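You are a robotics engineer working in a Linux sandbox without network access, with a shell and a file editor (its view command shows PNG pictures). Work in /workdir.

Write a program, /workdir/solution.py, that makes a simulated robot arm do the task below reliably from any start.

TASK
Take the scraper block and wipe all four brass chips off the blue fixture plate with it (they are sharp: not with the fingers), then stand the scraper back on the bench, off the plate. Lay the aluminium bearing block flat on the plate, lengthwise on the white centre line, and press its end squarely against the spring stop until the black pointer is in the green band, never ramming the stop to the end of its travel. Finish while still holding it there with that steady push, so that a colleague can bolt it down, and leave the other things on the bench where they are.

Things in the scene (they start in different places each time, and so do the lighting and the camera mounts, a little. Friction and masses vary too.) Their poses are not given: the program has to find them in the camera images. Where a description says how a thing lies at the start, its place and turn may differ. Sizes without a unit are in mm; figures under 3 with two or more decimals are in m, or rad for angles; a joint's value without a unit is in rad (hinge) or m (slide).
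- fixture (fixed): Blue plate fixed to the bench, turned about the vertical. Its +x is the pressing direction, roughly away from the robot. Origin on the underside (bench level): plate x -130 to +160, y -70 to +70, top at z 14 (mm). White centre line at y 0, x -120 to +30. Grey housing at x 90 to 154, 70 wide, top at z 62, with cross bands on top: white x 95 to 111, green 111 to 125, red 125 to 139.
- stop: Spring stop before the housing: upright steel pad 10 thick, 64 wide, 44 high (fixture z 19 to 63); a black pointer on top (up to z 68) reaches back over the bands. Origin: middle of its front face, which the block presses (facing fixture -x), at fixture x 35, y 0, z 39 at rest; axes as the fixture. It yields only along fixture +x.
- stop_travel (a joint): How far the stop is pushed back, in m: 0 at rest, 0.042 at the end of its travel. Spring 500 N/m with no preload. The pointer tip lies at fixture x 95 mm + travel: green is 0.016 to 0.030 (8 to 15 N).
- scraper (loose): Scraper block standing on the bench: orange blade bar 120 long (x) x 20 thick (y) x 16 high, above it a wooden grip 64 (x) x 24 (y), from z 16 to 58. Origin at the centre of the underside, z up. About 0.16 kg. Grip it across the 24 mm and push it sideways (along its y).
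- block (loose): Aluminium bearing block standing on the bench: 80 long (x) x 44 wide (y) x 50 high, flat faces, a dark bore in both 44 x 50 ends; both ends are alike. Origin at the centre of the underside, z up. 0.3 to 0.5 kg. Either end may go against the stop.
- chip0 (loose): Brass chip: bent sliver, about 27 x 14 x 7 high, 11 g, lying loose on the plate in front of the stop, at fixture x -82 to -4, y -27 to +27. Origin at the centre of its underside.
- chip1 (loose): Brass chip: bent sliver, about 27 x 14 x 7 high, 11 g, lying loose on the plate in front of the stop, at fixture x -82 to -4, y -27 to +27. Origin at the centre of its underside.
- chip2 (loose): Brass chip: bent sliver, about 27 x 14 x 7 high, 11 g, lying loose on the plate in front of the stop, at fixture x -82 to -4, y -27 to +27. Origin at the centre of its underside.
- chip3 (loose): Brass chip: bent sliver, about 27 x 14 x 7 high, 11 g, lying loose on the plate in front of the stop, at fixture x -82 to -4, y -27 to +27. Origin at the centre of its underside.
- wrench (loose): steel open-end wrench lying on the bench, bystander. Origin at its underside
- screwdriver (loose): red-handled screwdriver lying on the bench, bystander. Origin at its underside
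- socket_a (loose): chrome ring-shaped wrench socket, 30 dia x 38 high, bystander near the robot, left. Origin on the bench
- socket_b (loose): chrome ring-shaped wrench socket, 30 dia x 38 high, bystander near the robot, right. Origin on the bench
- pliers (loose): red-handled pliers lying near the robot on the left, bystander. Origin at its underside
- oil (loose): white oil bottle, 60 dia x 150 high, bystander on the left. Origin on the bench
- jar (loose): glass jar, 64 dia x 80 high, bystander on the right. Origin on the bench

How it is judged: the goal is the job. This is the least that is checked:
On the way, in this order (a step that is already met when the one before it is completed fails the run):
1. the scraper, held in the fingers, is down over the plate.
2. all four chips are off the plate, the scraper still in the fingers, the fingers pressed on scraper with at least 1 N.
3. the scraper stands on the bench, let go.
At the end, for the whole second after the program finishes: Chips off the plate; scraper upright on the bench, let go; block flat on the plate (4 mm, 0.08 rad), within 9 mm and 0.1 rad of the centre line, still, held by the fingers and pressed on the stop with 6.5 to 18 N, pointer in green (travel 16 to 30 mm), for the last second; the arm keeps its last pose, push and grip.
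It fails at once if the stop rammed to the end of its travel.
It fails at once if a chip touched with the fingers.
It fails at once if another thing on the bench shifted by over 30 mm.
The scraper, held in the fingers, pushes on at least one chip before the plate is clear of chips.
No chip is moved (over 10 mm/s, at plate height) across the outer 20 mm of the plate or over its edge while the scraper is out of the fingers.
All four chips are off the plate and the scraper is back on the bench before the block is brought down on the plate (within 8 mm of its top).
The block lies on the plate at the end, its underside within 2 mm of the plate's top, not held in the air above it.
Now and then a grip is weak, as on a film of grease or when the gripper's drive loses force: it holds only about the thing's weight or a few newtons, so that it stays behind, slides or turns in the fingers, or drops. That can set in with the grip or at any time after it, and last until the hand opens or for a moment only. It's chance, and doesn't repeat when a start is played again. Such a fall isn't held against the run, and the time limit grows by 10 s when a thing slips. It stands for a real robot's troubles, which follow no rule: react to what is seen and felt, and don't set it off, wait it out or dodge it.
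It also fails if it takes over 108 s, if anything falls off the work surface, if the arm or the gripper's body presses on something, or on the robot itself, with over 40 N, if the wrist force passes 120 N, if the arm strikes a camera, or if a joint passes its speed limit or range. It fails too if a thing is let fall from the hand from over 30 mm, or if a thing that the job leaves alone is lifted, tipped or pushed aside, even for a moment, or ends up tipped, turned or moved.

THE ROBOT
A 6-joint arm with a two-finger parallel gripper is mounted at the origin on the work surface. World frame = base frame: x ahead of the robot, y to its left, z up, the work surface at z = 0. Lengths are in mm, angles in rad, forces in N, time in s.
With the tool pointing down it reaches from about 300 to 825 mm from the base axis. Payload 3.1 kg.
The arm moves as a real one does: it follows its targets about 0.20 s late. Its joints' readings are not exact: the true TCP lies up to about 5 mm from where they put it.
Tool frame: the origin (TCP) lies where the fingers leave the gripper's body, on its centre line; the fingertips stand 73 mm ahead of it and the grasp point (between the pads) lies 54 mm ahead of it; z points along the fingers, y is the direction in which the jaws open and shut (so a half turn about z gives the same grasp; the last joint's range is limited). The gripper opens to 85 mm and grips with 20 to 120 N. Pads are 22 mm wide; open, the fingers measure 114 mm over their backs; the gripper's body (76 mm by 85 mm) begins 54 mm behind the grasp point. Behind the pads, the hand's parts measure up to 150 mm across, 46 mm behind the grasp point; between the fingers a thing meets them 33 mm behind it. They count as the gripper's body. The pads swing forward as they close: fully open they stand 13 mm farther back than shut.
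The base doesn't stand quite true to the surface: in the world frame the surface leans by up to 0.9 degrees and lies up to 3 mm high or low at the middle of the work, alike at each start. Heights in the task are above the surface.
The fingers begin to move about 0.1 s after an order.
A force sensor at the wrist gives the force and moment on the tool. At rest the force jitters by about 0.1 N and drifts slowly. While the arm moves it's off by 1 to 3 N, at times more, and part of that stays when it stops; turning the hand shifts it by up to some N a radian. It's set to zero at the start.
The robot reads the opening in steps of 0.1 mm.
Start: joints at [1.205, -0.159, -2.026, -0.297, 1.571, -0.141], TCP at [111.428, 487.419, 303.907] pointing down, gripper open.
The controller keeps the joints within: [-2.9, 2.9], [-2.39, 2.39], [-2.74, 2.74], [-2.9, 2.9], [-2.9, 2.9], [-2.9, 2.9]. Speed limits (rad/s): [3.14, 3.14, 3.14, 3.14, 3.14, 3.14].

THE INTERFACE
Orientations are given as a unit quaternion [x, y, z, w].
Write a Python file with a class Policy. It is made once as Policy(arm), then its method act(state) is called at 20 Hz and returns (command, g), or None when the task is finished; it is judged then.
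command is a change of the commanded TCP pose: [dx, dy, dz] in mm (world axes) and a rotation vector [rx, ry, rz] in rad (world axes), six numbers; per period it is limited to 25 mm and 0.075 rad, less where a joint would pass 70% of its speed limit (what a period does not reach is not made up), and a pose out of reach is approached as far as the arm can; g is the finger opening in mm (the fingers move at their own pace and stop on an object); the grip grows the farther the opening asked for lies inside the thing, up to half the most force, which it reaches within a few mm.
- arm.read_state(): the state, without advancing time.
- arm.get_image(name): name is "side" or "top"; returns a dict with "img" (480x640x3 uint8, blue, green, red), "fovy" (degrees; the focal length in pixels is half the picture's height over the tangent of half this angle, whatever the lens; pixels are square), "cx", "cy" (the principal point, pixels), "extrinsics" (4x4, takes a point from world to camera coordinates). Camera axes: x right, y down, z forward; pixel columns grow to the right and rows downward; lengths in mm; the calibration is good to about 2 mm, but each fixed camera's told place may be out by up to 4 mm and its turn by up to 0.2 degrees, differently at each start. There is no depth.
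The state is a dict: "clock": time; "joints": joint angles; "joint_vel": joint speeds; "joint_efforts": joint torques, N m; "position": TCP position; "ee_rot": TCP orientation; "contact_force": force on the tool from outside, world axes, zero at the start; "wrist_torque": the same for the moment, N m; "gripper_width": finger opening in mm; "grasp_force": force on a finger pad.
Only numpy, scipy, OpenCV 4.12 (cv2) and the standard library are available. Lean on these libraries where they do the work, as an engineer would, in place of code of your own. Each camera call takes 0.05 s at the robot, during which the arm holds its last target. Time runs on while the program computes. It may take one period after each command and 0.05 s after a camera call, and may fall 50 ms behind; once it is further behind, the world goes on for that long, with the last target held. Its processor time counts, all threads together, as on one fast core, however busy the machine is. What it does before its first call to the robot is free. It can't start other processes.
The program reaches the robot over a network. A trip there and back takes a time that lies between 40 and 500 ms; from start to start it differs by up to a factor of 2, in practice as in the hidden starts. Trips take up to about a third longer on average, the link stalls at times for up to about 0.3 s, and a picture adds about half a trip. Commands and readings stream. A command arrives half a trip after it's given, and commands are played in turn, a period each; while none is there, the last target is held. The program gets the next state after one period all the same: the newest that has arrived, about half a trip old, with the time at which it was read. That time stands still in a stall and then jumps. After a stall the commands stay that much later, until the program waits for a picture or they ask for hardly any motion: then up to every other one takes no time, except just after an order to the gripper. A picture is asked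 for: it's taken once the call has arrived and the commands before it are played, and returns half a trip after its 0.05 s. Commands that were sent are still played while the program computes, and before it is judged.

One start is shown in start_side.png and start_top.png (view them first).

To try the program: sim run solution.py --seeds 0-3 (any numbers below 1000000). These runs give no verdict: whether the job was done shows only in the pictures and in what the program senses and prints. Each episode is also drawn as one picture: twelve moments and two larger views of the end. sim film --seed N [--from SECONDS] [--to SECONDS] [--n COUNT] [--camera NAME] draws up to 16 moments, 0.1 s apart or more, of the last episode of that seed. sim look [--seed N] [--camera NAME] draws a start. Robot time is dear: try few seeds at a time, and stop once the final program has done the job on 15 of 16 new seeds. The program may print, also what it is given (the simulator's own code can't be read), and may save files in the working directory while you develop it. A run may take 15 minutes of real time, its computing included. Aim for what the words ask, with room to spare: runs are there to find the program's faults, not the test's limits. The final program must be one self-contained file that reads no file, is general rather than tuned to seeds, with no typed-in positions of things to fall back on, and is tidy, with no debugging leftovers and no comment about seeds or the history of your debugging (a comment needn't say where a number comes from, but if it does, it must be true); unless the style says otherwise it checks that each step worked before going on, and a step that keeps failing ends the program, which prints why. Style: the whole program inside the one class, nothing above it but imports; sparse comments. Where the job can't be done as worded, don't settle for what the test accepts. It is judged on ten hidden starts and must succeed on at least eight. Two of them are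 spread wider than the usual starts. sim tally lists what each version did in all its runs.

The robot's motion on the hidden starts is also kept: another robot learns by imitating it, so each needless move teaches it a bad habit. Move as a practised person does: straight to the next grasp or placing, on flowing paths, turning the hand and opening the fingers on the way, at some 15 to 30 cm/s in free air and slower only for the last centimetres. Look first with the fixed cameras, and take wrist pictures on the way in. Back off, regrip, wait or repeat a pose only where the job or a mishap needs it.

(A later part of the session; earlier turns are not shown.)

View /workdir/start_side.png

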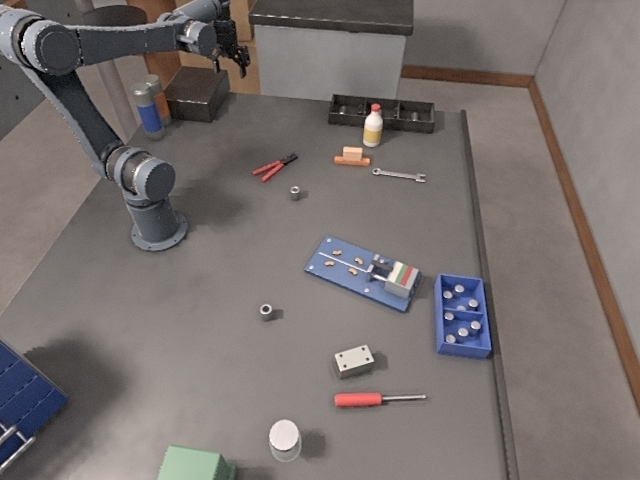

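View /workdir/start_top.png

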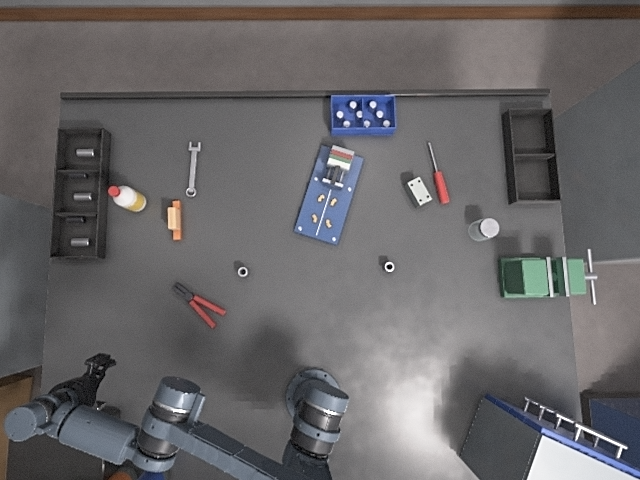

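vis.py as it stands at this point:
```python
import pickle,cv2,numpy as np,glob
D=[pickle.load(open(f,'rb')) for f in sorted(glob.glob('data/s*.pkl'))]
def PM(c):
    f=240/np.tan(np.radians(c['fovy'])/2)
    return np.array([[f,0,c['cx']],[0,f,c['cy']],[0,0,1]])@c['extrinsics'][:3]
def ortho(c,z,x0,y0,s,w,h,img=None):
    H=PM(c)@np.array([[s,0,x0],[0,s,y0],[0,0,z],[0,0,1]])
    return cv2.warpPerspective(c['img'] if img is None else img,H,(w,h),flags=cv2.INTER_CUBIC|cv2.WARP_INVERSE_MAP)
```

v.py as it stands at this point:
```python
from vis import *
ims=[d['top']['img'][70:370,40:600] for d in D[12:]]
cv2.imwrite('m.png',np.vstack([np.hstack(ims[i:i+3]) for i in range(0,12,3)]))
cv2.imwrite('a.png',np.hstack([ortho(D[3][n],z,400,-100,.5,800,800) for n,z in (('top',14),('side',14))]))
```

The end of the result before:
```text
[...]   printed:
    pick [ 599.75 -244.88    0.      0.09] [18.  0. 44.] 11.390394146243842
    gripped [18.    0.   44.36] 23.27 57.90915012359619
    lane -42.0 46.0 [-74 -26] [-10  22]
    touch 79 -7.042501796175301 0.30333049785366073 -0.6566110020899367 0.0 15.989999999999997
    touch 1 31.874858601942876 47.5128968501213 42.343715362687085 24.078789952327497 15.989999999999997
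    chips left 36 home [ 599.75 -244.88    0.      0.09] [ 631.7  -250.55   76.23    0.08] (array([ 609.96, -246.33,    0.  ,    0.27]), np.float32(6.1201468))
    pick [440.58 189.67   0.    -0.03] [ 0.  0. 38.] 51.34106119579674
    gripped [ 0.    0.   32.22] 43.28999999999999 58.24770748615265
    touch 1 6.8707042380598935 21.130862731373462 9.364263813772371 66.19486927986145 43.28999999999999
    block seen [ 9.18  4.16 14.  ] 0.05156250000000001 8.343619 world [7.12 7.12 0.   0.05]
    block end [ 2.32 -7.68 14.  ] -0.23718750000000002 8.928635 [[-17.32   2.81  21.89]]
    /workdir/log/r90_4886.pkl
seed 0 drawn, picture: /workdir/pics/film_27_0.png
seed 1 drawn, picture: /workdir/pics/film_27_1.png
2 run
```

```bash
cd /workdir; cat > lg.py <<'E'
import pickle,sys,numpy as np
np.set_printoptions(suppress=True,precision=2,linewidth=200)
L,ims,d=pickle.load(open(sys.argv[1],'rb')); a,b,k=float(sys.argv[2]),float(sys.argv[3]),int(sys.argv[4])
for r in L[(L[:,0]>=a)&(L[:,0]<=b)][::k]: print('%.2f T %.1f %.1f %.1f %.2f | H %.1f %.1f %.2f %.2f | F %.1f %.1f %.1f | g %.0f %.1f %.1f | M %.2f %.2f %.2f'%tuple(r))
E
python3 lg.py log/r90_4886.pkl 4.5 17 3; cat > im.py <<'E'
import pickle,sys,numpy as np,cv2
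T=[]
for f in sys.argv[1:]:
    L,ims,d=pickle.load(open(f,'rb')); row=[]
    for k,n,c in ims[2:]:
        f_=240/np.tan(np.radians(c['fovy'])/2); q=np.array([[f_,0,c['cx']],[0,f_,c['cy']],[0,0,1]])@c['extrinsics'][:3]@[*d['plate'][:2],30,1]; u=q[:2]/q[2]
        z=3; row.append(cv2.warpAffine(c['img'],np.array([[z,0,190-z*u[0]],[0,z,190-z*u[1]]]),(380,380),flags=cv2.INTER_CUBIC))
    T.append(np.hstack((row+[row[0]*0]*5)[:5] if len(row)<5 else row[-5:]))
cv2.imwrite('m.png',np.vstack(T))
E
python3 im.py log/r105_4903.pkl log/r90_4886.pkl
```

View /workdir/m.png

View /workdir/pics/film_27_1.png

```text
4.51 T 617.7 -243.3 67.2 0.09 | H 592.5 -215.3 119.92 0.13 | F -4.5 0.5 0.8 | g 46 46.0 0.0 | M 0.00 -0.02 -0.02
4.67 T 617.7 -243.3 50.7 0.09 | H 604.0 -236.0 107.25 0.10 | F -4.5 -0.9 -0.2 | g 46 46.0 0.0 | M -0.03 0.02 -0.01
4.81 T 617.7 -243.3 45.1 0.09 | H 609.5 -244.1 87.85 0.09 | F -4.9 -0.3 0.8 | g 46 46.0 0.0 | M -0.02 0.00 -0.01
4.97 T 617.7 -243.3 44.0 0.09 | H 611.5 -246.8 64.28 0.08 | F -5.4 -0.8 -0.0 | g 46 46.0 0.0 | M -0.01 0.02 -0.01
5.12 T 617.7 -243.3 44.0 0.09 | H 613.5 -247.6 51.73 0.08 | F -5.2 -0.2 -0.0 | g 16 46.0 0.0 | M -0.01 0.01 -0.01
5.26 T 617.7 -243.3 44.0 0.09 | H 614.6 -246.8 45.75 0.08 | F -5.3 0.2 -0.5 | g 16 46.0 0.0 | M 0.00 0.01 -0.01
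5.41 T 617.7 -243.3 44.0 0.09 | H 616.0 -244.9 43.98 0.08 | F -5.4 -0.1 -0.2 | g 16 45.5 0.0 | M 0.00 0.02 -0.02
5.57 T 617.7 -243.3 44.9 0.09 | H 617.2 -244.2 44.36 0.09 | F -6.6 0.9 6.1 | g 16 23.3 57.9 | M 0.27 0.40 -0.05
5.78 T 617.7 -243.3 58.0 0.09 | H 617.6 -243.7 44.34 0.09 | F -5.4 -0.4 1.2 | g 16 23.3 60.1 | M -0.04 0.07 0.01
5.92 T 617.7 -243.3 81.2 0.09 | H 617.6 -243.5 44.15 0.09 | F -5.4 -0.6 0.7 | g 16 23.9 9.4 | M -0.09 0.05 -0.02
6.08 T 618.8 -237.2 91.6 0.10 | H 616.9 -242.8 44.35 0.09 | F -5.0 -0.4 -1.2 | g 16 23.9 8.7 | M -0.01 0.01 -0.02
6.22 T 622.5 -217.7 92.4 0.13 | H 617.2 -242.6 60.23 0.09 | F -5.4 1.0 -0.3 | g 16 23.9 5.1 | M 0.06 0.04 -0.03
6.38 T 627.6 -190.1 92.4 0.17 | H 619.0 -241.4 81.83 0.09 | F -5.6 -0.3 0.2 | g 16 16.6 0.0 | M -0.02 0.04 -0.02
6.53 T 632.7 -162.6 92.4 0.21 | H 621.6 -232.1 91.40 0.10 | F -5.3 -0.4 -0.0 | g 16 16.0 0.0 | M -0.02 0.04 -0.02
6.68 T 637.9 -135.0 92.4 0.25 | H 626.5 -211.2 94.70 0.14 | F -5.8 -1.3 0.2 | g 16 16.0 0.0 | M -0.01 0.03 -0.02
6.83 T 642.7 -107.4 92.4 0.30 | H 629.6 -184.1 92.72 0.18 | F -5.1 -0.0 -1.4 | g 16 16.0 0.0 | M 0.00 0.03 -0.01
6.98 T 644.1 -78.6 92.4 0.33 | H 633.7 -156.6 91.79 0.22 | F -5.0 -0.6 -0.3 | g 16 16.0 0.0 | M 0.00 0.02 -0.01
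7.12 T 640.7 -49.4 92.4 0.35 | H 638.7 -130.9 92.18 0.26 | F -4.9 0.5 0.7 | g 16 16.0 0.0 | M 0.00 0.02 -0.02
7.28 T 632.8 -20.5 92.4 0.36 | H 642.7 -101.5 92.23 0.30 | F -4.1 -1.8 -0.4 | g 16 16.0 0.0 | M -0.01 0.02 -0.02
7.42 T 622.3 7.6 92.4 0.36 | H 642.9 -74.3 92.31 0.33 | F -4.0 -0.7 0.1 | g 16 16.0 0.0 | M -0.00 0.01 -0.01
7.58 T 611.8 35.6 92.4 0.36 | H 638.6 -43.6 92.40 0.35 | F -4.3 -0.6 0.1 | g 16 16.0 0.0 | M 0.00 0.01 -0.00
7.73 T 602.3 60.8 92.4 0.36 | H 630.5 -15.0 92.52 0.36 | F -4.5 -1.2 1.0 | g 16 16.0 0.0 | M 0.00 0.02 -0.01
7.88 T 597.9 72.5 86.1 0.36 | H 620.5 13.1 92.59 0.36 | F -4.0 -0.3 -0.3 | g 16 16.0 0.0 | M -0.00 0.02 -0.01
8.03 T 597.3 74.1 68.8 0.36 | H 610.3 40.6 92.58 0.36 | F -4.8 0.3 -0.1 | g 16 16.0 0.0 | M 0.02 0.04 0.01
8.18 T 597.3 74.1 61.8 0.36 | H 602.5 63.4 90.96 0.36 | F -4.1 -0.4 0.1 | g 16 16.0 0.0 | M 0.02 0.02 -0.00
8.32 T 597.3 74.1 58.8 0.36 | H 600.2 75.8 86.92 0.37 | F -4.3 -0.3 1.5 | g 16 16.0 0.0 | M 0.04 0.02 -0.01
8.48 T 597.3 74.1 58.2 0.36 | H 597.9 74.2 70.49 0.36 | F -3.9 -0.2 -0.7 | g 16 16.0 0.0 | M 0.01 0.02 -0.01
8.63 T 597.3 74.1 58.2 0.36 | H 598.0 71.0 63.15 0.35 | F -4.2 -0.2 0.0 | g 16 16.0 0.0 | M -0.00 0.02 -0.00
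8.78 T 597.3 74.1 58.2 0.36 | H 597.7 70.7 59.69 0.35 | F -4.0 -0.3 -0.1 | g 16 16.0 0.0 | M 0.01 0.02 0.01
8.93 T 597.3 74.1 58.2 0.36 | H 597.5 72.3 58.70 0.36 | F -4.4 -0.5 0.0 | g 16 16.0 0.0 | M 0.01 0.01 -0.01
9.08 T 597.3 74.1 58.2 0.36 | H 597.4 73.4 58.38 0.36 | F -4.0 -0.7 0.0 | g 16 16.0 0.0 | M 0.00 0.02 -0.01
9.22 T 597.3 74.1 58.0 0.36 | H 597.3 73.9 58.25 0.36 | F -3.9 -0.6 0.2 | g 16 16.0 0.0 | M 0.00 0.01 -0.01
9.38 T 597.3 74.1 57.7 0.36 | H 597.3 74.0 58.20 0.36 | F -4.2 -0.7 0.1 | g 16 16.0 0.0 | M -0.00 0.02 -0.01
9.53 T 597.3 74.1 57.3 0.36 | H 597.3 74.1 58.16 0.36 | F -4.1 -0.7 0.1 | g 16 16.0 0.0 | M 0.01 0.02 0.00
9.68 T 597.3 74.1 57.0 0.36 | H 597.2 74.1 57.82 0.36 | F -4.2 -0.6 -0.3 | g 16 16.0 0.0 | M -0.00 0.04 -0.01
9.82 T 597.3 74.1 56.6 0.36 | H 597.3 74.2 57.66 0.36 | F -4.1 -0.6 0.2 | g 16 16.0 0.0 | M 0.01 0.01 -0.00
9.98 T 597.3 74.1 56.2 0.36 | H 597.4 74.2 57.33 0.36 | F -4.1 -0.5 0.1 | g 16 16.0 0.0 | M -0.00 0.02 0.01
10.13 T 597.3 74.1 55.9 0.36 | H 597.4 74.2 57.03 0.36 | F -4.1 -0.6 0.2 | g 16 16.0 0.0 | M 0.00 0.02 -0.01
10.28 T 597.3 74.1 55.5 0.36 | H 597.5 74.2 56.71 0.36 | F -3.9 -0.7 0.1 | g 16 16.0 0.0 | M -0.00 0.02 -0.00
10.43 T 597.3 74.1 55.2 0.36 | H 597.1 74.2 55.96 0.36 | F -4.0 -0.6 0.3 | g 16 16.0 0.0 | M -0.00 0.02 -0.00
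10.58 T 597.3 74.1 54.8 0.36 | H 597.1 74.2 55.69 0.36 | F -4.0 -0.5 0.2 | g 16 16.0 0.0 | M -0.02 0.02 -0.01
10.73 T 597.3 74.1 54.4 0.36 | H 597.2 74.2 55.38 0.36 | F -4.0 -0.6 0.1 | g 16 16.0 0.0 | M 0.01 0.02 0.00
10.88 T 597.3 74.1 54.1 0.36 | H 597.2 74.2 55.09 0.36 | F -4.0 -0.5 0.2 | g 16 16.0 0.0 | M 0.01 0.02 -0.00
11.03 T 597.3 74.1 53.7 0.36 | H 597.3 74.2 54.78 0.36 | F -4.0 -0.6 0.2 | g 16 16.0 0.0 | M 0.01 0.02 -0.01
11.18 T 597.3 74.1 53.4 0.36 | H 597.3 74.2 54.45 0.36 | F -4.0 -0.5 0.2 | g 16 16.0 0.0 | M -0.00 0.02 -0.01
11.32 T 597.3 74.1 53.0 0.36 | H 597.4 74.2 54.16 0.36 | F -3.9 -0.6 0.1 | g 16 16.0 0.0 | M 0.01 0.02 -0.01
11.47 T 597.3 74.1 52.6 0.36 | H 597.4 74.2 53.85 0.36 | F -4.0 -0.7 0.1 | g 16 16.0 0.0 | M 0.01 0.01 -0.02
11.63 T 597.3 74.1 52.3 0.36 | H 597.0 74.2 53.04 0.36 | F -4.2 -0.6 0.1 | g 16 16.0 0.0 | M -0.00 0.02 -0.01
11.78 T 597.3 74.1 51.9 0.36 | H 597.1 74.2 52.80 0.36 | F -4.0 -0.5 0.0 | g 16 16.0 0.0 | M 0.00 0.03 -0.01
11.93 T 597.3 74.1 51.6 0.36 | H 597.2 74.3 52.48 0.36 | F -4.0 -0.7 0.2 | g 16 16.0 0.0 | M 0.01 0.01 -0.00
12.07 T 597.3 74.1 51.2 0.36 | H 597.2 74.3 52.19 0.36 | F -4.0 -0.6 0.0 | g 16 16.0 0.0 | M 0.01 0.01 -0.01
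12.23 T 597.3 74.1 50.8 0.36 | H 597.3 74.3 51.86 0.36 | F -4.1 -0.6 0.2 | g 16 16.0 0.0 | M 0.00 0.01 -0.01
12.38 T 597.3 74.1 50.5 0.36 | H 597.3 74.3 51.53 0.36 | F -4.0 -0.7 0.1 | g 16 16.0 0.0 | M 0.01 0.03 -0.00
12.53 T 597.6 73.3 51.9 0.36 | H 597.4 74.3 51.23 0.36 | F -4.1 -0.6 0.3 | g 16 16.0 0.0 | M -0.00 0.02 0.00
12.68 T 602.5 60.3 51.9 0.36 | H 597.4 74.3 50.93 0.36 | F -4.0 -0.5 0.5 | g 16 16.0 0.0 | M -0.00 0.02 0.00
12.83 T 609.9 40.6 51.9 0.36 | H 597.4 74.3 50.83 0.36 | F -4.1 -0.6 0.3 | g 16 16.0 0.0 | M 0.01 0.01 -0.01
12.98 T 617.3 21.0 51.9 0.36 | H 597.7 72.4 50.72 0.36 | F -3.8 -0.7 0.7 | g 16 16.0 0.0 | M 0.01 0.02 -0.01
13.12 T 624.7 1.3 51.9 0.36 | H 601.7 62.8 50.14 0.37 | F -4.0 1.8 0.6 | g 16 16.0 0.0 | M 0.13 0.03 -0.01
13.28 T 632.1 -18.3 51.9 0.36 | H 610.5 38.6 51.23 0.36 | F -3.5 0.1 0.1 | g 16 16.0 0.0 | M -0.01 0.01 0.01
13.43 T 639.5 -38.0 51.9 0.36 | H 618.2 13.1 51.54 0.35 | F -4.4 -6.4 -0.3 | g 16 16.0 0.0 | M -0.46 0.05 -0.01
13.58 T 645.3 -53.5 56.5 0.36 | H 626.0 -5.0 51.68 0.36 | F -4.8 -0.7 0.0 | g 16 16.0 0.0 | M -0.00 0.01 -0.01
13.73 T 650.0 -65.9 75.3 0.36 | H 633.5 -23.3 51.78 0.36 | F -4.0 -0.4 0.0 | g 16 16.0 0.0 | M 0.00 0.01 0.00
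13.88 T 651.9 -81.8 89.8 0.35 | H 639.9 -40.1 52.53 0.36 | F -3.6 -0.9 -0.2 | g 16 16.0 0.0 | M -0.01 0.01 -0.00
14.03 T 647.9 -104.8 92.4 0.31 | H 644.7 -54.0 58.12 0.36 | F -3.9 -0.7 -0.8 | g 16 16.0 0.0 | M 0.00 0.00 -0.00
14.18 T 641.9 -132.0 92.4 0.27 | H 649.0 -67.9 72.41 0.36 | F -3.1 -0.2 1.4 | g 16 16.0 0.0 | M 0.00 -0.01 -0.00
14.32 T 636.0 -159.2 92.4 0.22 | H 650.1 -85.6 85.41 0.34 | F -4.3 0.1 0.9 | g 16 16.0 0.0 | M 0.02 -0.00 -0.00
14.47 T 630.1 -186.5 92.4 0.18 | H 646.7 -108.9 90.11 0.31 | F -4.9 1.1 -0.2 | g 16 16.0 0.0 | M 0.02 0.03 -0.01
14.63 T 624.1 -213.7 92.4 0.13 | H 641.5 -138.1 92.42 0.26 | F -4.2 0.2 0.2 | g 16 16.0 0.0 | M 0.01 0.01 -0.01
14.78 T 619.6 -234.7 90.4 0.10 | H 634.9 -165.2 92.15 0.22 | F -4.0 -0.5 -0.2 | g 16 16.0 0.0 | M 0.02 0.02 -0.01
14.93 T 617.8 -242.9 77.8 0.09 | H 628.8 -191.9 93.30 0.17 | F -4.9 -0.4 -0.3 | g 16 16.0 0.0 | M 0.00 0.01 -0.02
15.07 T 617.7 -243.3 56.2 0.09 | H 624.7 -216.6 96.28 0.13 | F -4.6 -0.7 1.2 | g 16 16.0 0.0 | M -0.02 0.02 -0.01
15.22 T 617.7 -243.3 48.0 0.09 | H 619.5 -233.3 88.41 0.10 | F -5.3 -0.4 -0.3 | g 16 16.0 0.0 | M -0.03 0.03 -0.02
15.38 T 617.7 -243.3 45.0 0.09 | H 621.1 -242.5 76.71 0.09 | F -4.6 -1.6 12.4 | g 16 16.0 4.1 | M 0.07 0.16 -0.01
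15.53 T 617.7 -243.3 44.2 0.09 | H 629.2 -248.8 76.27 0.08 | F -15.7 4.1 42.3 | g 16 16.0 21.1 | M 0.61 1.75 -0.15
16.33 T 617.7 -243.3 76.2 0.09 | H 634.8 -252.6 76.14 0.08 | F -17.5 4.5 51.8 | g 42 16.0 26.0 | M 0.69 1.92 -0.19
16.48 T 617.7 -243.3 77.1 0.09 | H 634.8 -252.6 76.16 0.08 | F -17.4 4.5 51.6 | g 42 16.0 25.9 | M 0.70 1.90 -0.18
16.63 T 617.7 -243.3 90.2 0.09 | H 630.0 -246.3 75.01 0.09 | F 1.1 -1.0 24.1 | g 66 33.0 12.3 | M -0.67 -1.39 0.12
16.78 T 616.3 -239.9 108.8 0.09 | H 627.2 -240.6 74.36 0.10 | F 0.9 2.5 13.5 | g 66 42.0 6.5 | M -0.06 -1.03 0.10
16.93 T 610.3 -225.3 115.0 0.08 | H 622.1 -240.7 74.59 0.09 | F -3.2 0.4 2.4 | g 66 43.4 0.8 | M 0.01 -0.20 0.01
```

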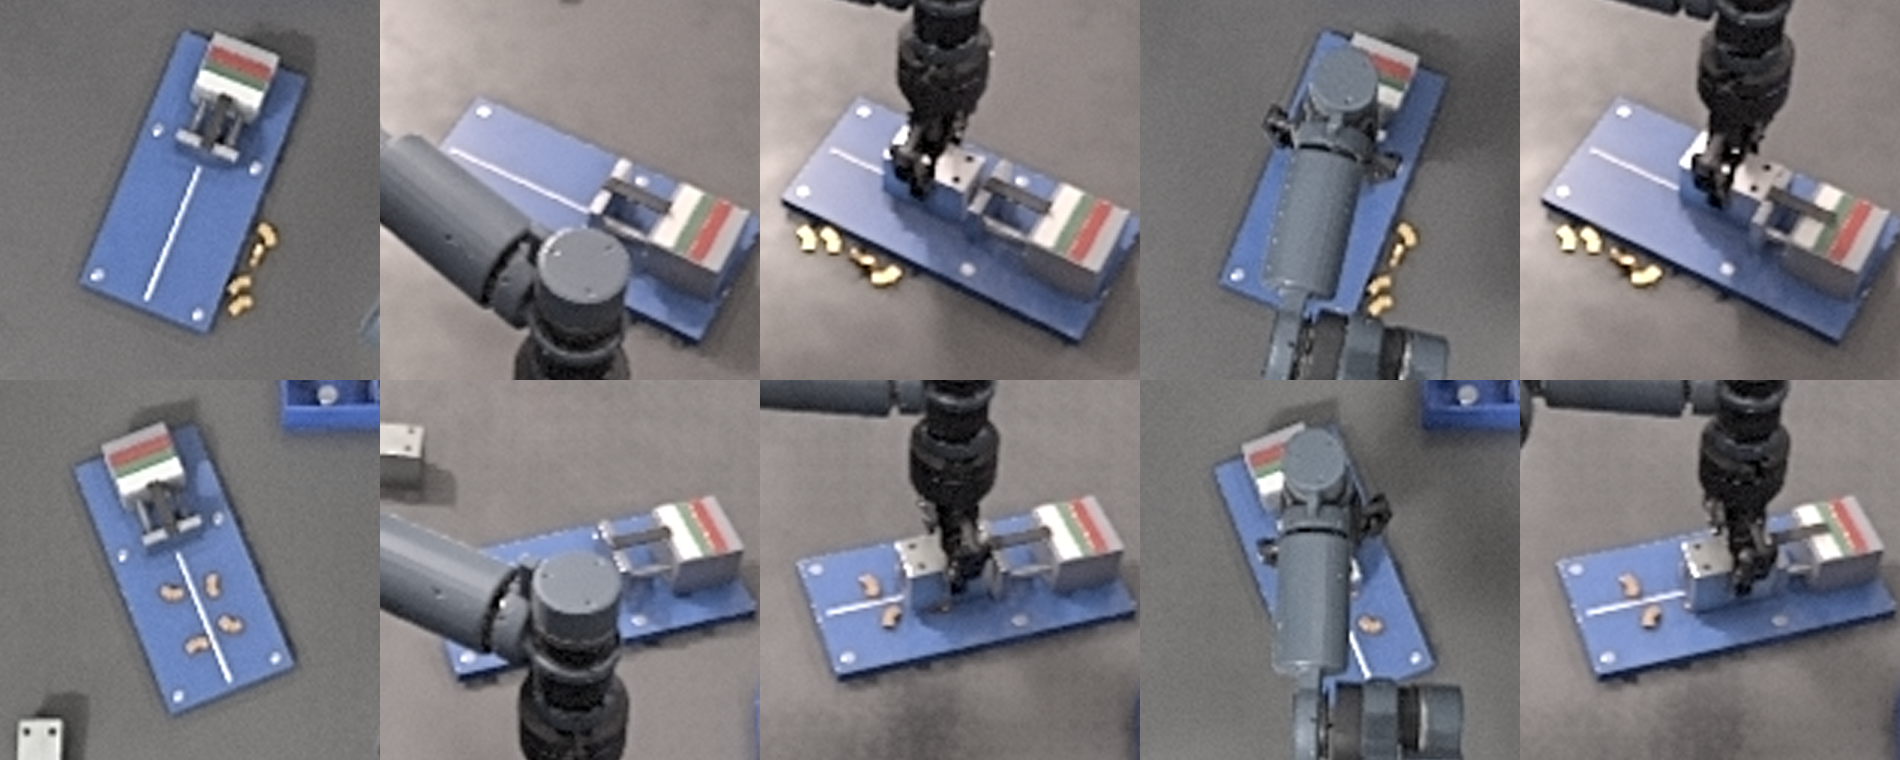

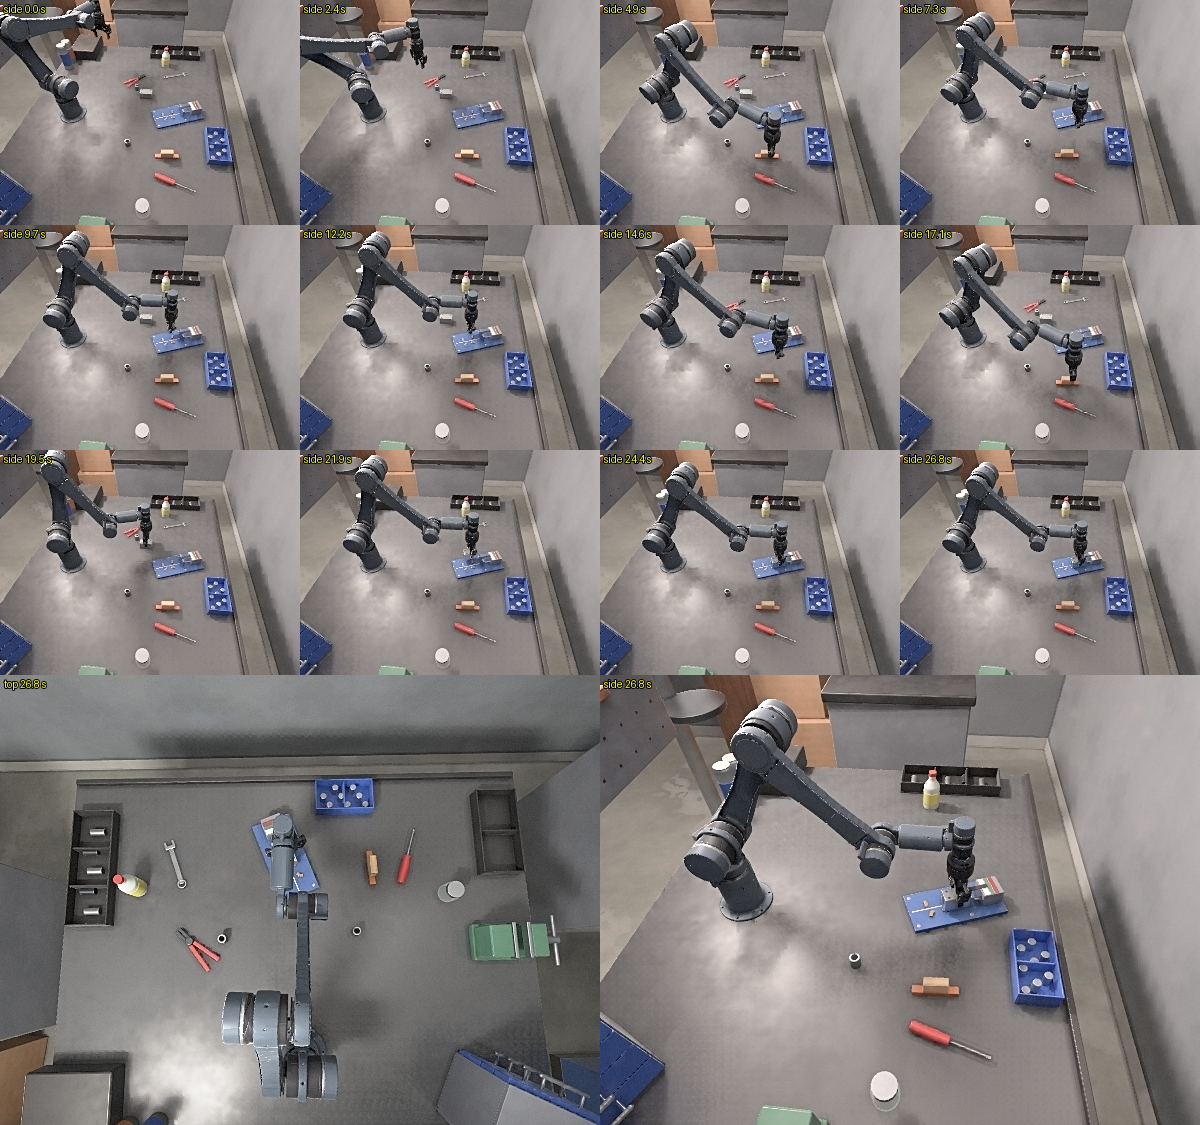

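```bash
cd /workdir; python3 lg.py log/r90_4886.pkl 22.3 24.2 2; echo; python3 lg.py log/r105_4903.pkl 8 30 3 | awk '($1>8.5&&$1<13)||$1>22'; cat > v.py <<'E'
import pickle,cv2,numpy as np
from vis import ortho,PM
T=[]
for f in ('log/r105_4903.pkl','log/r90_4886.pkl'):
    L,ims,d=pickle.load(open(f,'rb')); p=d['plate']; row=[]
    for k in (4,6):
        c=ims[k][2]; a=p[3]; sh=d['camera_shift']['side']; s=.4
        M=np.array([[np.cos(a),-np.sin(a),0,p[0]+sh[0]],[np.sin(a),np.cos(a),0,p[1]+sh[1]],[0,0,1,.3-.0062*p[0]-.0138*p[1]],[0,0,0,1]])
        H=PM(c)@M@np.array([[s,0,-80],[0,-s,70],[0,0,64],[0,0,1]])
        im=cv2.warpPerspective(c['img'],H,(620,400),flags=cv2.INTER_CUBIC|cv2.WARP_INVERSE_MAP); cv2.line(im,(0,175),(620,175),(0,255,0)); row.append(im)
    T.append(np.hstack(row))
cv2.imwrite('m.png',np.vstack(T))
E
python3 v.py
```

View /workdir/m.png

```text
22.32 T 618.2 32.8 46.0 0.36 | H 616.5 33.2 53.05 0.36 | F -20.0 -1.3 34.4 | g 36 43.3 69.2 | M 0.28 3.01 0.09
22.43 T 618.2 32.8 53.1 0.36 | H 622.0 33.2 53.09 0.36 | F -8.7 -0.7 21.1 | g 36 43.3 66.2 | M 0.12 1.14 0.01
22.87 T 619.6 30.6 53.1 0.36 | H 627.3 32.8 53.40 0.36 | F -0.4 -0.7 17.4 | g 36 43.3 66.1 | M -0.00 -0.59 0.02
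22.96 T 622.7 30.1 53.1 0.36 | H 626.9 32.9 53.37 0.36 | F -1.3 -0.5 17.2 | g 36 43.3 66.0 | M 0.02 -0.38 -0.00
23.07 T 626.0 31.3 53.1 0.36 | H 626.6 32.9 53.34 0.36 | F -1.1 -0.4 16.9 | g 36 43.3 65.9 | M 0.02 -0.43 -0.01
23.16 T 629.3 32.6 53.1 0.36 | H 626.6 32.8 53.31 0.36 | F -1.7 -0.2 17.5 | g 36 43.3 66.1 | M 0.01 -0.32 0.00
23.27 T 632.6 33.8 53.1 0.36 | H 626.8 32.8 53.27 0.36 | F -3.5 0.1 15.2 | g 36 43.3 65.8 | M -0.07 0.08 0.00
23.37 T 635.8 35.0 53.1 0.36 | H 628.1 32.6 53.24 0.36 | F -8.3 -0.3 16.0 | g 36 43.3 65.8 | M -0.00 1.06 -0.04
23.46 T 639.1 36.3 53.1 0.36 | H 630.5 32.3 53.25 0.36 | F -8.0 -0.2 15.6 | g 36 43.3 65.7 | M -0.01 1.04 -0.04
23.57 T 642.4 37.5 53.1 0.36 | H 633.8 31.9 53.22 0.36 | F -9.5 -0.2 16.5 | g 36 43.3 65.9 | M 0.03 1.38 -0.06
23.67 T 645.2 38.6 53.1 0.36 | H 636.9 31.3 53.18 0.36 | F -10.6 -0.4 17.6 | g 36 43.3 66.0 | M 0.05 1.66 -0.08
23.77 T 645.7 38.7 53.1 0.36 | H 640.0 31.2 53.11 0.36 | F -11.5 -1.1 18.5 | g 36 43.3 66.0 | M -0.13 2.03 -0.11
23.86 T 645.7 38.7 53.1 0.36 | H 642.9 31.3 53.07 0.35 | F -13.4 -2.5 19.4 | g 36 43.3 66.1 | M -0.52 2.37 -0.06
23.96 T 645.7 38.7 53.1 0.36 | H 646.0 32.2 53.02 0.35 | F -14.6 -2.8 20.4 | g 36 43.3 66.3 | M -0.65 2.76 -0.05
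24.05 T 645.7 38.7 53.1 0.36 | H 648.2 32.9 53.00 0.35 | F -15.8 -3.1 21.0 | g 36 43.3 66.4 | M -0.71 2.96 -0.03
24.16 T 645.7 38.7 53.1 0.36 | H 649.4 33.3 52.98 0.35 | F -16.6 -3.4 21.6 | g 36 43.3 66.4 | M -0.75 3.09 -0.02

8.63 T 551.2 -7.8 83.1 -0.39 | H 524.2 -73.7 96.14 -0.39 | F 5.3 -9.9 -2.2 | g 16 23.1 59.7 | M -0.28 -0.17 -0.07
8.78 T 551.4 -7.3 66.3 -0.39 | H 535.6 -46.4 96.69 -0.39 | F 6.3 -8.5 -1.6 | g 16 23.1 59.7 | M -0.28 -0.17 -0.09
8.93 T 551.4 -7.3 61.4 -0.39 | H 544.5 -24.3 95.84 -0.39 | F 4.9 -8.7 -0.3 | g 16 23.1 59.7 | M -0.26 -0.20 -0.09
9.08 T 551.4 -7.3 58.8 -0.39 | H 548.9 -5.9 84.80 -0.38 | F 4.1 -8.1 -0.6 | g 16 23.1 59.7 | M -0.24 -0.15 -0.08
9.24 T 551.4 -7.3 58.5 -0.39 | H 551.1 -7.9 70.76 -0.39 | F 5.1 -8.2 -2.1 | g 16 23.1 59.7 | M -0.25 -0.18 -0.09
9.38 T 551.4 -7.3 58.5 -0.39 | H 552.5 -11.9 64.73 -0.40 | F 5.3 -9.6 -1.4 | g 16 23.1 59.7 | M -0.33 -0.20 -0.09
9.53 T 551.4 -7.3 58.5 -0.39 | H 553.3 -10.0 61.83 -0.39 | F 5.2 -8.8 -1.7 | g 16 23.1 59.7 | M -0.30 -0.17 -0.10
9.68 T 551.4 -7.3 58.5 -0.39 | H 552.6 -8.6 59.93 -0.39 | F 5.1 -8.9 -1.5 | g 16 23.1 59.7 | M -0.30 -0.17 -0.08
9.82 T 551.4 -7.3 58.5 -0.39 | H 552.0 -7.9 59.16 -0.39 | F 5.2 -8.8 -1.5 | g 16 23.1 59.7 | M -0.29 -0.19 -0.08
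9.98 T 551.4 -7.3 58.2 -0.39 | H 551.7 -7.7 58.86 -0.39 | F 5.0 -8.9 -1.1 | g 16 23.1 59.7 | M -0.31 -0.17 -0.09
10.13 T 551.4 -7.3 57.9 -0.39 | H 551.7 -7.5 58.81 -0.39 | F 5.2 -9.0 -0.8 | g 16 23.1 59.7 | M -0.30 -0.17 -0.09
10.29 T 551.4 -7.3 57.5 -0.39 | H 551.7 -7.4 58.79 -0.39 | F 5.2 -9.1 -0.4 | g 16 23.1 59.8 | M -0.31 -0.15 -0.08
10.43 T 551.4 -7.3 58.2 -0.39 | H 551.7 -7.4 58.70 -0.39 | F 4.8 -9.2 1.3 | g 16 23.3 60.0 | M -0.29 0.03 -0.08
10.59 T 548.8 -13.8 59.3 -0.39 | H 551.9 -7.4 58.67 -0.39 | F 3.6 -8.7 4.5 | g 16 23.3 60.3 | M -0.18 0.31 -0.09
10.73 T 541.2 -32.2 59.3 -0.39 | H 552.2 -7.4 58.65 -0.39 | F 3.0 -8.8 6.7 | g 16 23.3 60.6 | M -0.14 0.48 -0.09
10.89 T 533.2 -51.6 59.3 -0.39 | H 552.2 -7.4 58.66 -0.39 | F 3.3 -8.8 6.8 | g 16 23.3 60.7 | M -0.15 0.44 -0.09
11.03 T 525.2 -71.1 59.3 -0.39 | H 550.8 -8.3 58.67 -0.39 | F 7.9 -7.4 9.9 | g 16 23.3 61.3 | M 0.09 -0.47 -0.11
11.19 T 517.3 -90.5 59.3 -0.39 | H 544.8 -18.6 58.67 -0.38 | F 5.6 -6.1 10.0 | g 16 23.3 61.4 | M 0.25 -0.26 -0.10
11.34 T 509.3 -109.9 59.3 -0.39 | H 537.7 -36.7 58.68 -0.38 | F 6.2 -5.1 10.0 | g 16 23.3 61.4 | M 0.38 -0.29 -0.10
11.49 T 501.3 -129.3 59.3 -0.39 | H 530.2 -56.1 58.67 -0.38 | F 6.1 -5.3 8.9 | g 16 23.3 61.4 | M 0.34 -0.26 -0.11
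11.64 T 495.2 -144.1 66.6 -0.39 | H 522.5 -75.6 58.66 -0.38 | F 6.3 -6.2 11.1 | g 16 23.3 61.4 | M 0.33 -0.26 -0.11
11.78 T 490.4 -158.7 84.5 -0.39 | H 515.3 -94.1 58.65 -0.38 | F 6.5 -6.1 10.3 | g 16 23.3 61.4 | M 0.35 -0.24 -0.11
11.93 T 494.1 -176.1 92.4 -0.37 | H 507.5 -113.4 58.64 -0.38 | F 7.2 -6.9 6.6 | g 16 23.1 61.8 | M 0.11 -0.39 -0.09
12.09 T 506.6 -199.6 92.7 -0.33 | H 498.0 -133.3 62.99 -0.38 | F 5.4 -8.2 -2.8 | g 16 23.1 63.1 | M -0.26 -0.16 -0.09
12.24 T 519.8 -224.3 92.7 -0.28 | H 489.7 -154.2 75.55 -0.39 | F 4.5 -8.7 -2.0 | g 16 23.1 63.1 | M -0.30 -0.13 -0.08
12.38 T 533.1 -249.0 92.7 -0.24 | H 492.2 -170.7 85.74 -0.37 | F 4.8 -8.0 -2.6 | g 16 23.1 63.1 | M -0.27 -0.16 -0.08
12.54 T 546.4 -273.7 92.7 -0.20 | H 503.0 -193.9 92.57 -0.34 | F 5.0 -7.4 -1.0 | g 16 23.1 63.0 | M -0.26 -0.16 -0.09
12.68 T 559.7 -298.4 92.7 -0.16 | H 514.5 -216.5 93.39 -0.30 | F 4.8 -8.5 -1.6 | g 16 23.1 63.0 | M -0.26 -0.17 -0.07
12.83 T 572.9 -323.1 92.7 -0.11 | H 527.5 -241.0 93.53 -0.26 | F 4.4 -7.6 -1.0 | g 16 23.1 63.1 | M -0.26 -0.17 -0.07
12.98 T 582.6 -341.1 90.1 -0.08 | H 540.6 -265.7 93.51 -0.22 | F 5.3 -8.1 -1.2 | g 16 23.1 63.0 | M -0.25 -0.19 -0.08
22.08 T 578.3 78.0 87.3 -0.48 | H 548.1 171.4 87.62 -0.64 | F 4.7 -10.5 -4.2 | g 36 43.0 64.2 | M -0.35 -0.14 -0.10
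22.23 T 585.0 51.0 87.3 -0.44 | H 555.6 144.3 87.01 -0.60 | F 4.0 -10.1 -3.9 | g 36 43.0 64.1 | M -0.33 -0.17 -0.10
22.38 T 585.4 22.1 87.3 -0.41 | H 564.8 116.7 88.62 -0.55 | F 4.7 -8.8 -4.3 | g 36 43.0 64.1 | M -0.32 -0.18 -0.09
22.53 T 579.2 -6.9 87.3 -0.39 | H 574.1 88.7 88.79 -0.50 | F 4.8 -9.2 -4.4 | g 36 43.0 64.1 | M -0.35 -0.18 -0.09
22.68 T 568.2 -34.8 87.3 -0.39 | H 580.9 63.2 88.88 -0.46 | F 5.0 -9.2 -4.4 | g 36 43.0 64.1 | M -0.30 -0.19 -0.09
22.82 T 558.9 -57.5 87.0 -0.39 | H 584.0 36.7 88.71 -0.43 | F 5.7 -8.0 -4.7 | g 36 43.0 64.1 | M -0.28 -0.20 -0.08
22.98 T 555.2 -66.6 78.2 -0.39 | H 582.0 6.0 87.33 -0.40 | F 4.4 -8.6 -5.2 | g 36 43.0 64.1 | M -0.31 -0.24 -0.08
23.12 T 555.0 -67.1 61.2 -0.39 | H 573.1 -22.2 86.49 -0.40 | F 4.9 -8.4 -3.8 | g 36 43.0 64.1 | M -0.32 -0.19 -0.09
23.27 T 555.0 -67.1 56.1 -0.39 | H 564.0 -47.2 86.30 -0.39 | F 4.6 -9.3 -4.1 | g 36 43.0 64.1 | M -0.35 -0.16 -0.09
23.43 T 555.0 -67.1 53.5 -0.39 | H 558.6 -61.7 82.52 -0.39 | F 4.5 -9.0 -2.9 | g 36 43.0 64.1 | M -0.34 -0.10 -0.07
23.57 T 555.0 -67.1 53.1 -0.39 | H 556.4 -65.6 70.18 -0.39 | F 5.4 -8.6 -5.2 | g 36 43.0 64.1 | M -0.29 -0.13 -0.09
23.73 T 555.0 -67.1 53.1 -0.39 | H 555.5 -66.6 60.41 -0.39 | F 4.9 -8.8 -4.3 | g 36 43.0 64.1 | M -0.34 -0.17 -0.09
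23.88 T 555.0 -67.1 53.1 -0.39 | H 555.2 -66.9 55.67 -0.39 | F 5.1 -8.7 -4.3 | g 36 43.0 64.1 | M -0.29 -0.18 -0.08
24.03 T 555.0 -67.1 53.1 -0.39 | H 555.1 -67.0 53.87 -0.39 | F 5.0 -8.6 -4.6 | g 36 43.0 64.1 | M -0.29 -0.17 -0.09
24.18 T 555.0 -67.1 53.1 -0.39 | H 555.2 -67.1 53.52 -0.39 | F 5.1 -8.6 -3.9 | g 36 43.0 64.1 | M -0.27 -0.18 -0.08
24.32 T 555.0 -67.1 52.9 -0.39 | H 555.2 -67.1 53.50 -0.39 | F 4.9 -8.5 -3.1 | g 36 43.0 64.1 | M -0.26 -0.18 -0.09
24.48 T 555.0 -67.1 52.5 -0.39 | H 555.2 -67.1 53.49 -0.39 | F 4.9 -8.5 -2.8 | g 36 43.0 64.2 | M -0.24 -0.19 -0.08
24.63 T 555.0 -67.1 52.2 -0.39 | H 555.2 -67.1 53.48 -0.39 | F 4.7 -8.4 -2.3 | g 36 43.0 64.2 | M -0.23 -0.18 -0.07
24.77 T 555.8 -66.9 53.4 -0.39 | H 555.3 -67.2 53.44 -0.39 | F 3.9 -8.4 -1.0 | g 36 43.0 64.5 | M -0.22 -0.11 -0.07
25.36 T 560.8 -65.4 53.4 -0.39 | H 555.7 -67.3 53.35 -0.39 | F 6.4 -9.2 2.3 | g 36 43.0 65.0 | M -0.32 -0.56 -0.11
25.51 T 566.0 -64.5 53.4 -0.39 | H 555.6 -67.2 53.34 -0.39 | F 6.7 -9.5 3.7 | g 36 43.0 65.2 | M -0.34 -0.66 -0.11
25.66 T 571.0 -65.7 53.4 -0.39 | H 555.5 -67.2 53.32 -0.39 | F 6.2 -9.4 7.6 | g 36 43.0 65.7 | M -0.34 -0.72 -0.12
25.82 T 575.9 -67.7 53.4 -0.39 | H 558.2 -67.4 53.34 -0.39 | F 1.8 -8.8 8.2 | g 36 43.0 65.9 | M -0.26 0.03 -0.08
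25.97 T 580.7 -69.7 53.4 -0.39 | H 562.8 -67.1 53.34 -0.39 | F 2.0 -8.5 8.3 | g 36 43.0 65.9 | M -0.24 -0.00 -0.07
26.11 T 585.6 -71.7 53.4 -0.39 | H 567.5 -67.6 53.33 -0.39 | F 1.9 -8.3 8.6 | g 36 43.0 65.8 | M -0.17 0.08 -0.10
26.26 T 590.5 -73.7 53.4 -0.39 | H 572.2 -68.6 53.30 -0.39 | F -1.5 -7.3 10.6 | g 36 43.0 66.0 | M -0.08 0.59 -0.16
26.42 T 591.4 -74.1 53.4 -0.39 | H 577.1 -69.8 53.29 -0.39 | F -4.2 -6.9 12.9 | g 36 43.0 66.1 | M 0.04 1.10 -0.18
26.57 T 591.4 -74.1 53.4 -0.39 | H 581.8 -70.9 53.30 -0.39 | F -7.2 -6.4 14.7 | g 36 43.0 66.4 | M 0.13 1.58 -0.16
26.72 T 591.4 -74.1 53.4 -0.39 | H 586.2 -71.6 53.28 -0.39 | F -9.5 -5.9 16.3 | g 36 43.0 66.6 | M 0.18 1.95 -0.22
26.86 T 591.4 -74.1 53.4 -0.39 | H 587.9 -71.9 53.28 -0.39 | F -10.6 -5.7 17.0 | g 36 43.0 66.8 | M 0.21 2.10 -0.25
26.92 T 591.4 -74.1 53.4 -0.39 | H 588.2 -71.9 53.28 -0.39 | F -10.6 -5.7 17.0 | g 36 43.0 66.8 | M 0.23 2.12 -0.25
27.16 T 591.4 -74.1 53.4 -0.39 | H 588.6 -72.0 53.27 -0.39 | F -10.8 -5.7 17.1 | g 36 43.0 66.9 | M 0.24 2.15 -0.26
27.31 T 591.4 -74.1 53.4 -0.39 | H 588.6 -72.0 53.28 -0.39 | F -10.9 -5.7 17.2 | g 36 43.0 66.9 | M 0.25 2.17 -0.25
```

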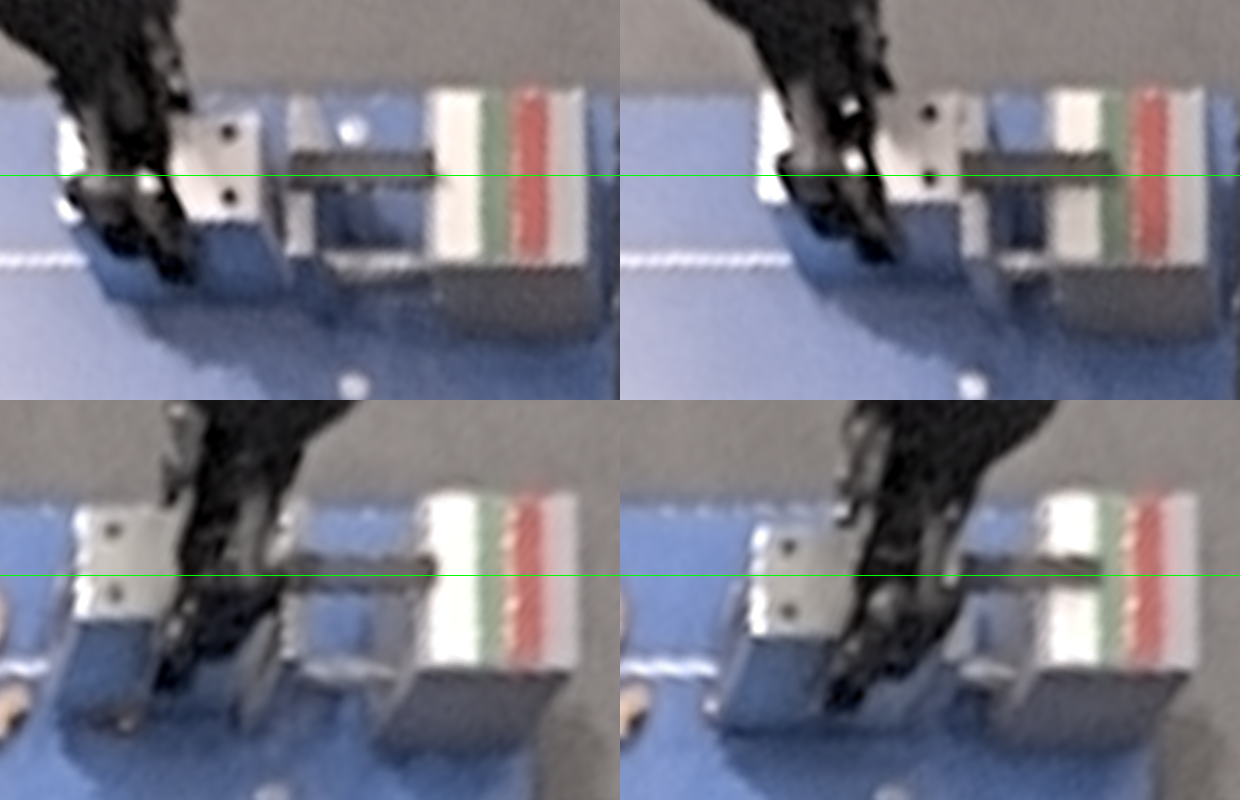

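```bash
cd /workdir; cat > x1.txt <<'E'

class Policy(Policy):
    def job(s):
        views = s.survey(); home = s.find_scraper(views); s.bystanders = s.find_bystanders(views)[:2]; block = s.find_block(views)
        for pose, w, h in ((home, 24, 50), (block, 44, 44)):
            yield from s.pick(pose, w, h)
            for d in (-3, .5, 1, 1.5, 2, 3, 4, 6, 2):
                s.opening = w - d; yield from s.wait(.8); print('depth', d, round(s.width, 1), round(s.grip, 1))
            for d in (1.5, 8):
                s.opening = w - d; yield from s.wait(.8); f0 = s.force.copy()
                for k in range(11):
                    s.target[2] -= 1; yield from s.wait(.6); print(d, k + 1, s.hand - s.target, s.force - f0, round(s.grip))
                    if np.linalg.norm(s.force - f0) > 85: break
                s.target[2] = s.hand[2]; yield from s.wait(.8)
            yield from s.release()
E
cat solution.py x1.txt wrap.txt > dev.py; sim run dev.py --seeds 11
```

```text
seed 11: ran (57.26 s, 0.34 s of it while the program computed)
  peaks (forces smoothed over 0.04 s; joint_speed as a share of its limit): {'wrist_N': 48.45, 'joint_speed': 0.33}
  printed:
    pick [435.   239.5    0.    -0.67] [ 0.  0. 50.] 42.79697245074129
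    gripped [ 0.  0. 51.] 23.009999999999998 60.532153844833374
    depth -3 27.0 0.0
    depth 0.5 23.8 13.5
    depth 1 23.5 26.9
    depth 1.5 23.4 40.3
    depth 2 23.1 53.7
    depth 3 23.0 58.8
    depth 4 23.0 58.8
    depth 6 23.0 58.8
    depth 2 23.0 58.8
    1.5 1 [ 0.24  0.45  0.71 -0.  ] [-1.87 -0.58  4.75] 60
    1.5 2 [ 0.91  0.76  1.71 -0.  ] [-2.98 -1.11  9.52] 60
    1.5 3 [ 1.56  1.08  2.7  -0.  ] [-4.01 -1.46 14.44] 61
    1.5 4 [ 2.21  1.44  3.69 -0.  ] [-5.   -2.05 19.4 ] 62
    1.5 5 [ 2.84  1.8   4.68 -0.  ] [-6.16 -2.74 24.11] 62
    1.5 6 [ 3.47  2.17  5.68 -0.  ] [-7.17 -3.21 28.8 ] 63
    1.5 7 [ 4.34  2.73  6.72 -0.  ] [-7.09 -3.52 29.16] 63
    1.5 8 [ 5.26  3.37  7.75 -0.  ] [-6.23 -3.83 28.41] 63
    1.5 9 [ 6.05  3.94  8.77 -0.  ] [-6.69 -4.15 30.55] 63
    1.5 10 [ 6.57  4.33  9.75 -0.  ] [-9.53 -5.26 36.94] 64
    1.5 11 [ 7.16  4.75 10.75 -0.  ] [-10.51  -5.51  41.78] 65
    8 1 [ 0.89  2.2   1.   -0.  ] [-0.05  0.06  0.03] 60
    8 2 [ 0.89  2.2   2.02 -0.  ] [-1.3  -0.35 -0.33] 60
    8 3 [1.11 2.39 2.96 0.  ] [-7.32 -2.82  8.28] 61
    8 4 [1.73 2.72 3.94 0.  ] [-8.53 -3.58 13.24] 62
    8 5 [2.36 3.09 4.94 0.  ] [-9.56 -3.99 17.98] 62
    8 6 [2.98 3.47 5.92 0.  ] [-10.57  -4.59  22.34] 63
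    8 7 [3.9  4.05 6.96 0.  ] [-10.19  -5.    21.91] 63
    8 8 [4.83 4.7  8.   0.  ] [-9.49 -5.19 21.36] 63
    8 9 [5.52 5.2  9.01 0.  ] [-10.9   -5.94  25.31] 63
    8 10 [ 6.07  5.61 10.    0.  ] [-11.48  -6.16  28.98] 64
    8 11 [ 6.63  6.   10.99  0.  ] [-14.44  -7.25  36.14] 65
    pick [ 429.17 -220.58    0.      0.03] [ 0.  0. 44.] 74.10364770582106
    gripped [ 0.    0.   45.04] 42.769999999999996 66.90234661102295
    depth -3 47.1 0.0
    depth 0.5 43.8 14.5
    depth 1 43.5 27.3
    depth 1.5 43.3 40.6
    depth 2 43.0 53.9
    depth 3 42.9 60.9
    depth 4 42.9 60.9
    depth 6 42.9 60.9
    depth 2 42.9 60.9
    1.5 1 [ 0.75 -0.29  1.21 -0.  ] [-1.98  0.5   4.55] 61
    1.5 2 [ 1.38 -0.72  2.21 -0.  ] [-2.89  0.87  9.97] 62
    1.5 3 [ 2.01 -1.13  3.21 -0.  ] [-3.81  1.5  15.11] 63
    1.5 4 [ 2.63 -1.55  4.21 -0.  ] [-4.88  2.   20.41] 63
    1.5 5 [ 3.27 -1.93  5.21 -0.  ] [-5.94  2.42 25.55] 64
    1.5 6 [ 4.04 -2.36  6.23  0.  ] [-6.48  2.54 28.64] 64
    1.5 7 [ 4.95 -2.85  7.29  0.  ] [-6.59  2.82 29.15] 65
    1.5 8 [ 5.86 -3.35  8.35  0.  ] [-6.6   2.89 29.7 ] 65
    1.5 9 [ 6.49 -3.68  9.29  0.  ] [-7.58  3.09 33.81] 65
    1.5 10 [ 7.09 -3.99 10.29  0.  ] [-8.56  3.5  39.03] 66
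    1.5 11 [ 7.91 -4.4  11.3   0.01] [-9.    3.69 42.29] 66
    8 1 [ 1.15 -0.88  0.81  0.  ] [-0.06 -0.09 -0.05] 61
    8 2 [ 1.16 -0.88  1.82  0.  ] [-1.33  0.73 -0.38] 61
    8 3 [ 1.7  -1.19  2.79  0.  ] [-5.24  3.15  7.72] 62
    8 4 [ 2.35 -1.58  3.79  0.  ] [-5.99  3.99 12.92] 63
    8 5 [ 2.98 -1.99  4.79  0.  ] [-6.95  4.65 18.26] 64
    8 6 [ 3.68 -2.41  5.8   0.  ] [-8.01  5.02 22.17] 64
    8 7 [ 4.58 -2.91  6.86  0.  ] [-8.16  5.17 23.1 ] 64
    8 8 [ 5.47 -3.42  7.91  0.01] [-8.35  5.37 23.82] 64
    8 9 [ 6.17 -3.81  8.92  0.01] [-9.29  5.57 27.96] 65
    8 10 [ 6.79 -4.15  9.91  0.01] [-10.25   6.09  33.3 ] 66
    8 11 [ 7.41 -4.48 10.91  0.01] [-11.18   6.33  38.7 ] 66
    /workdir/log/r121_4879.pkl
seed 11 drawn, picture: /workdir/pics/film_28_11.png
1 run
```

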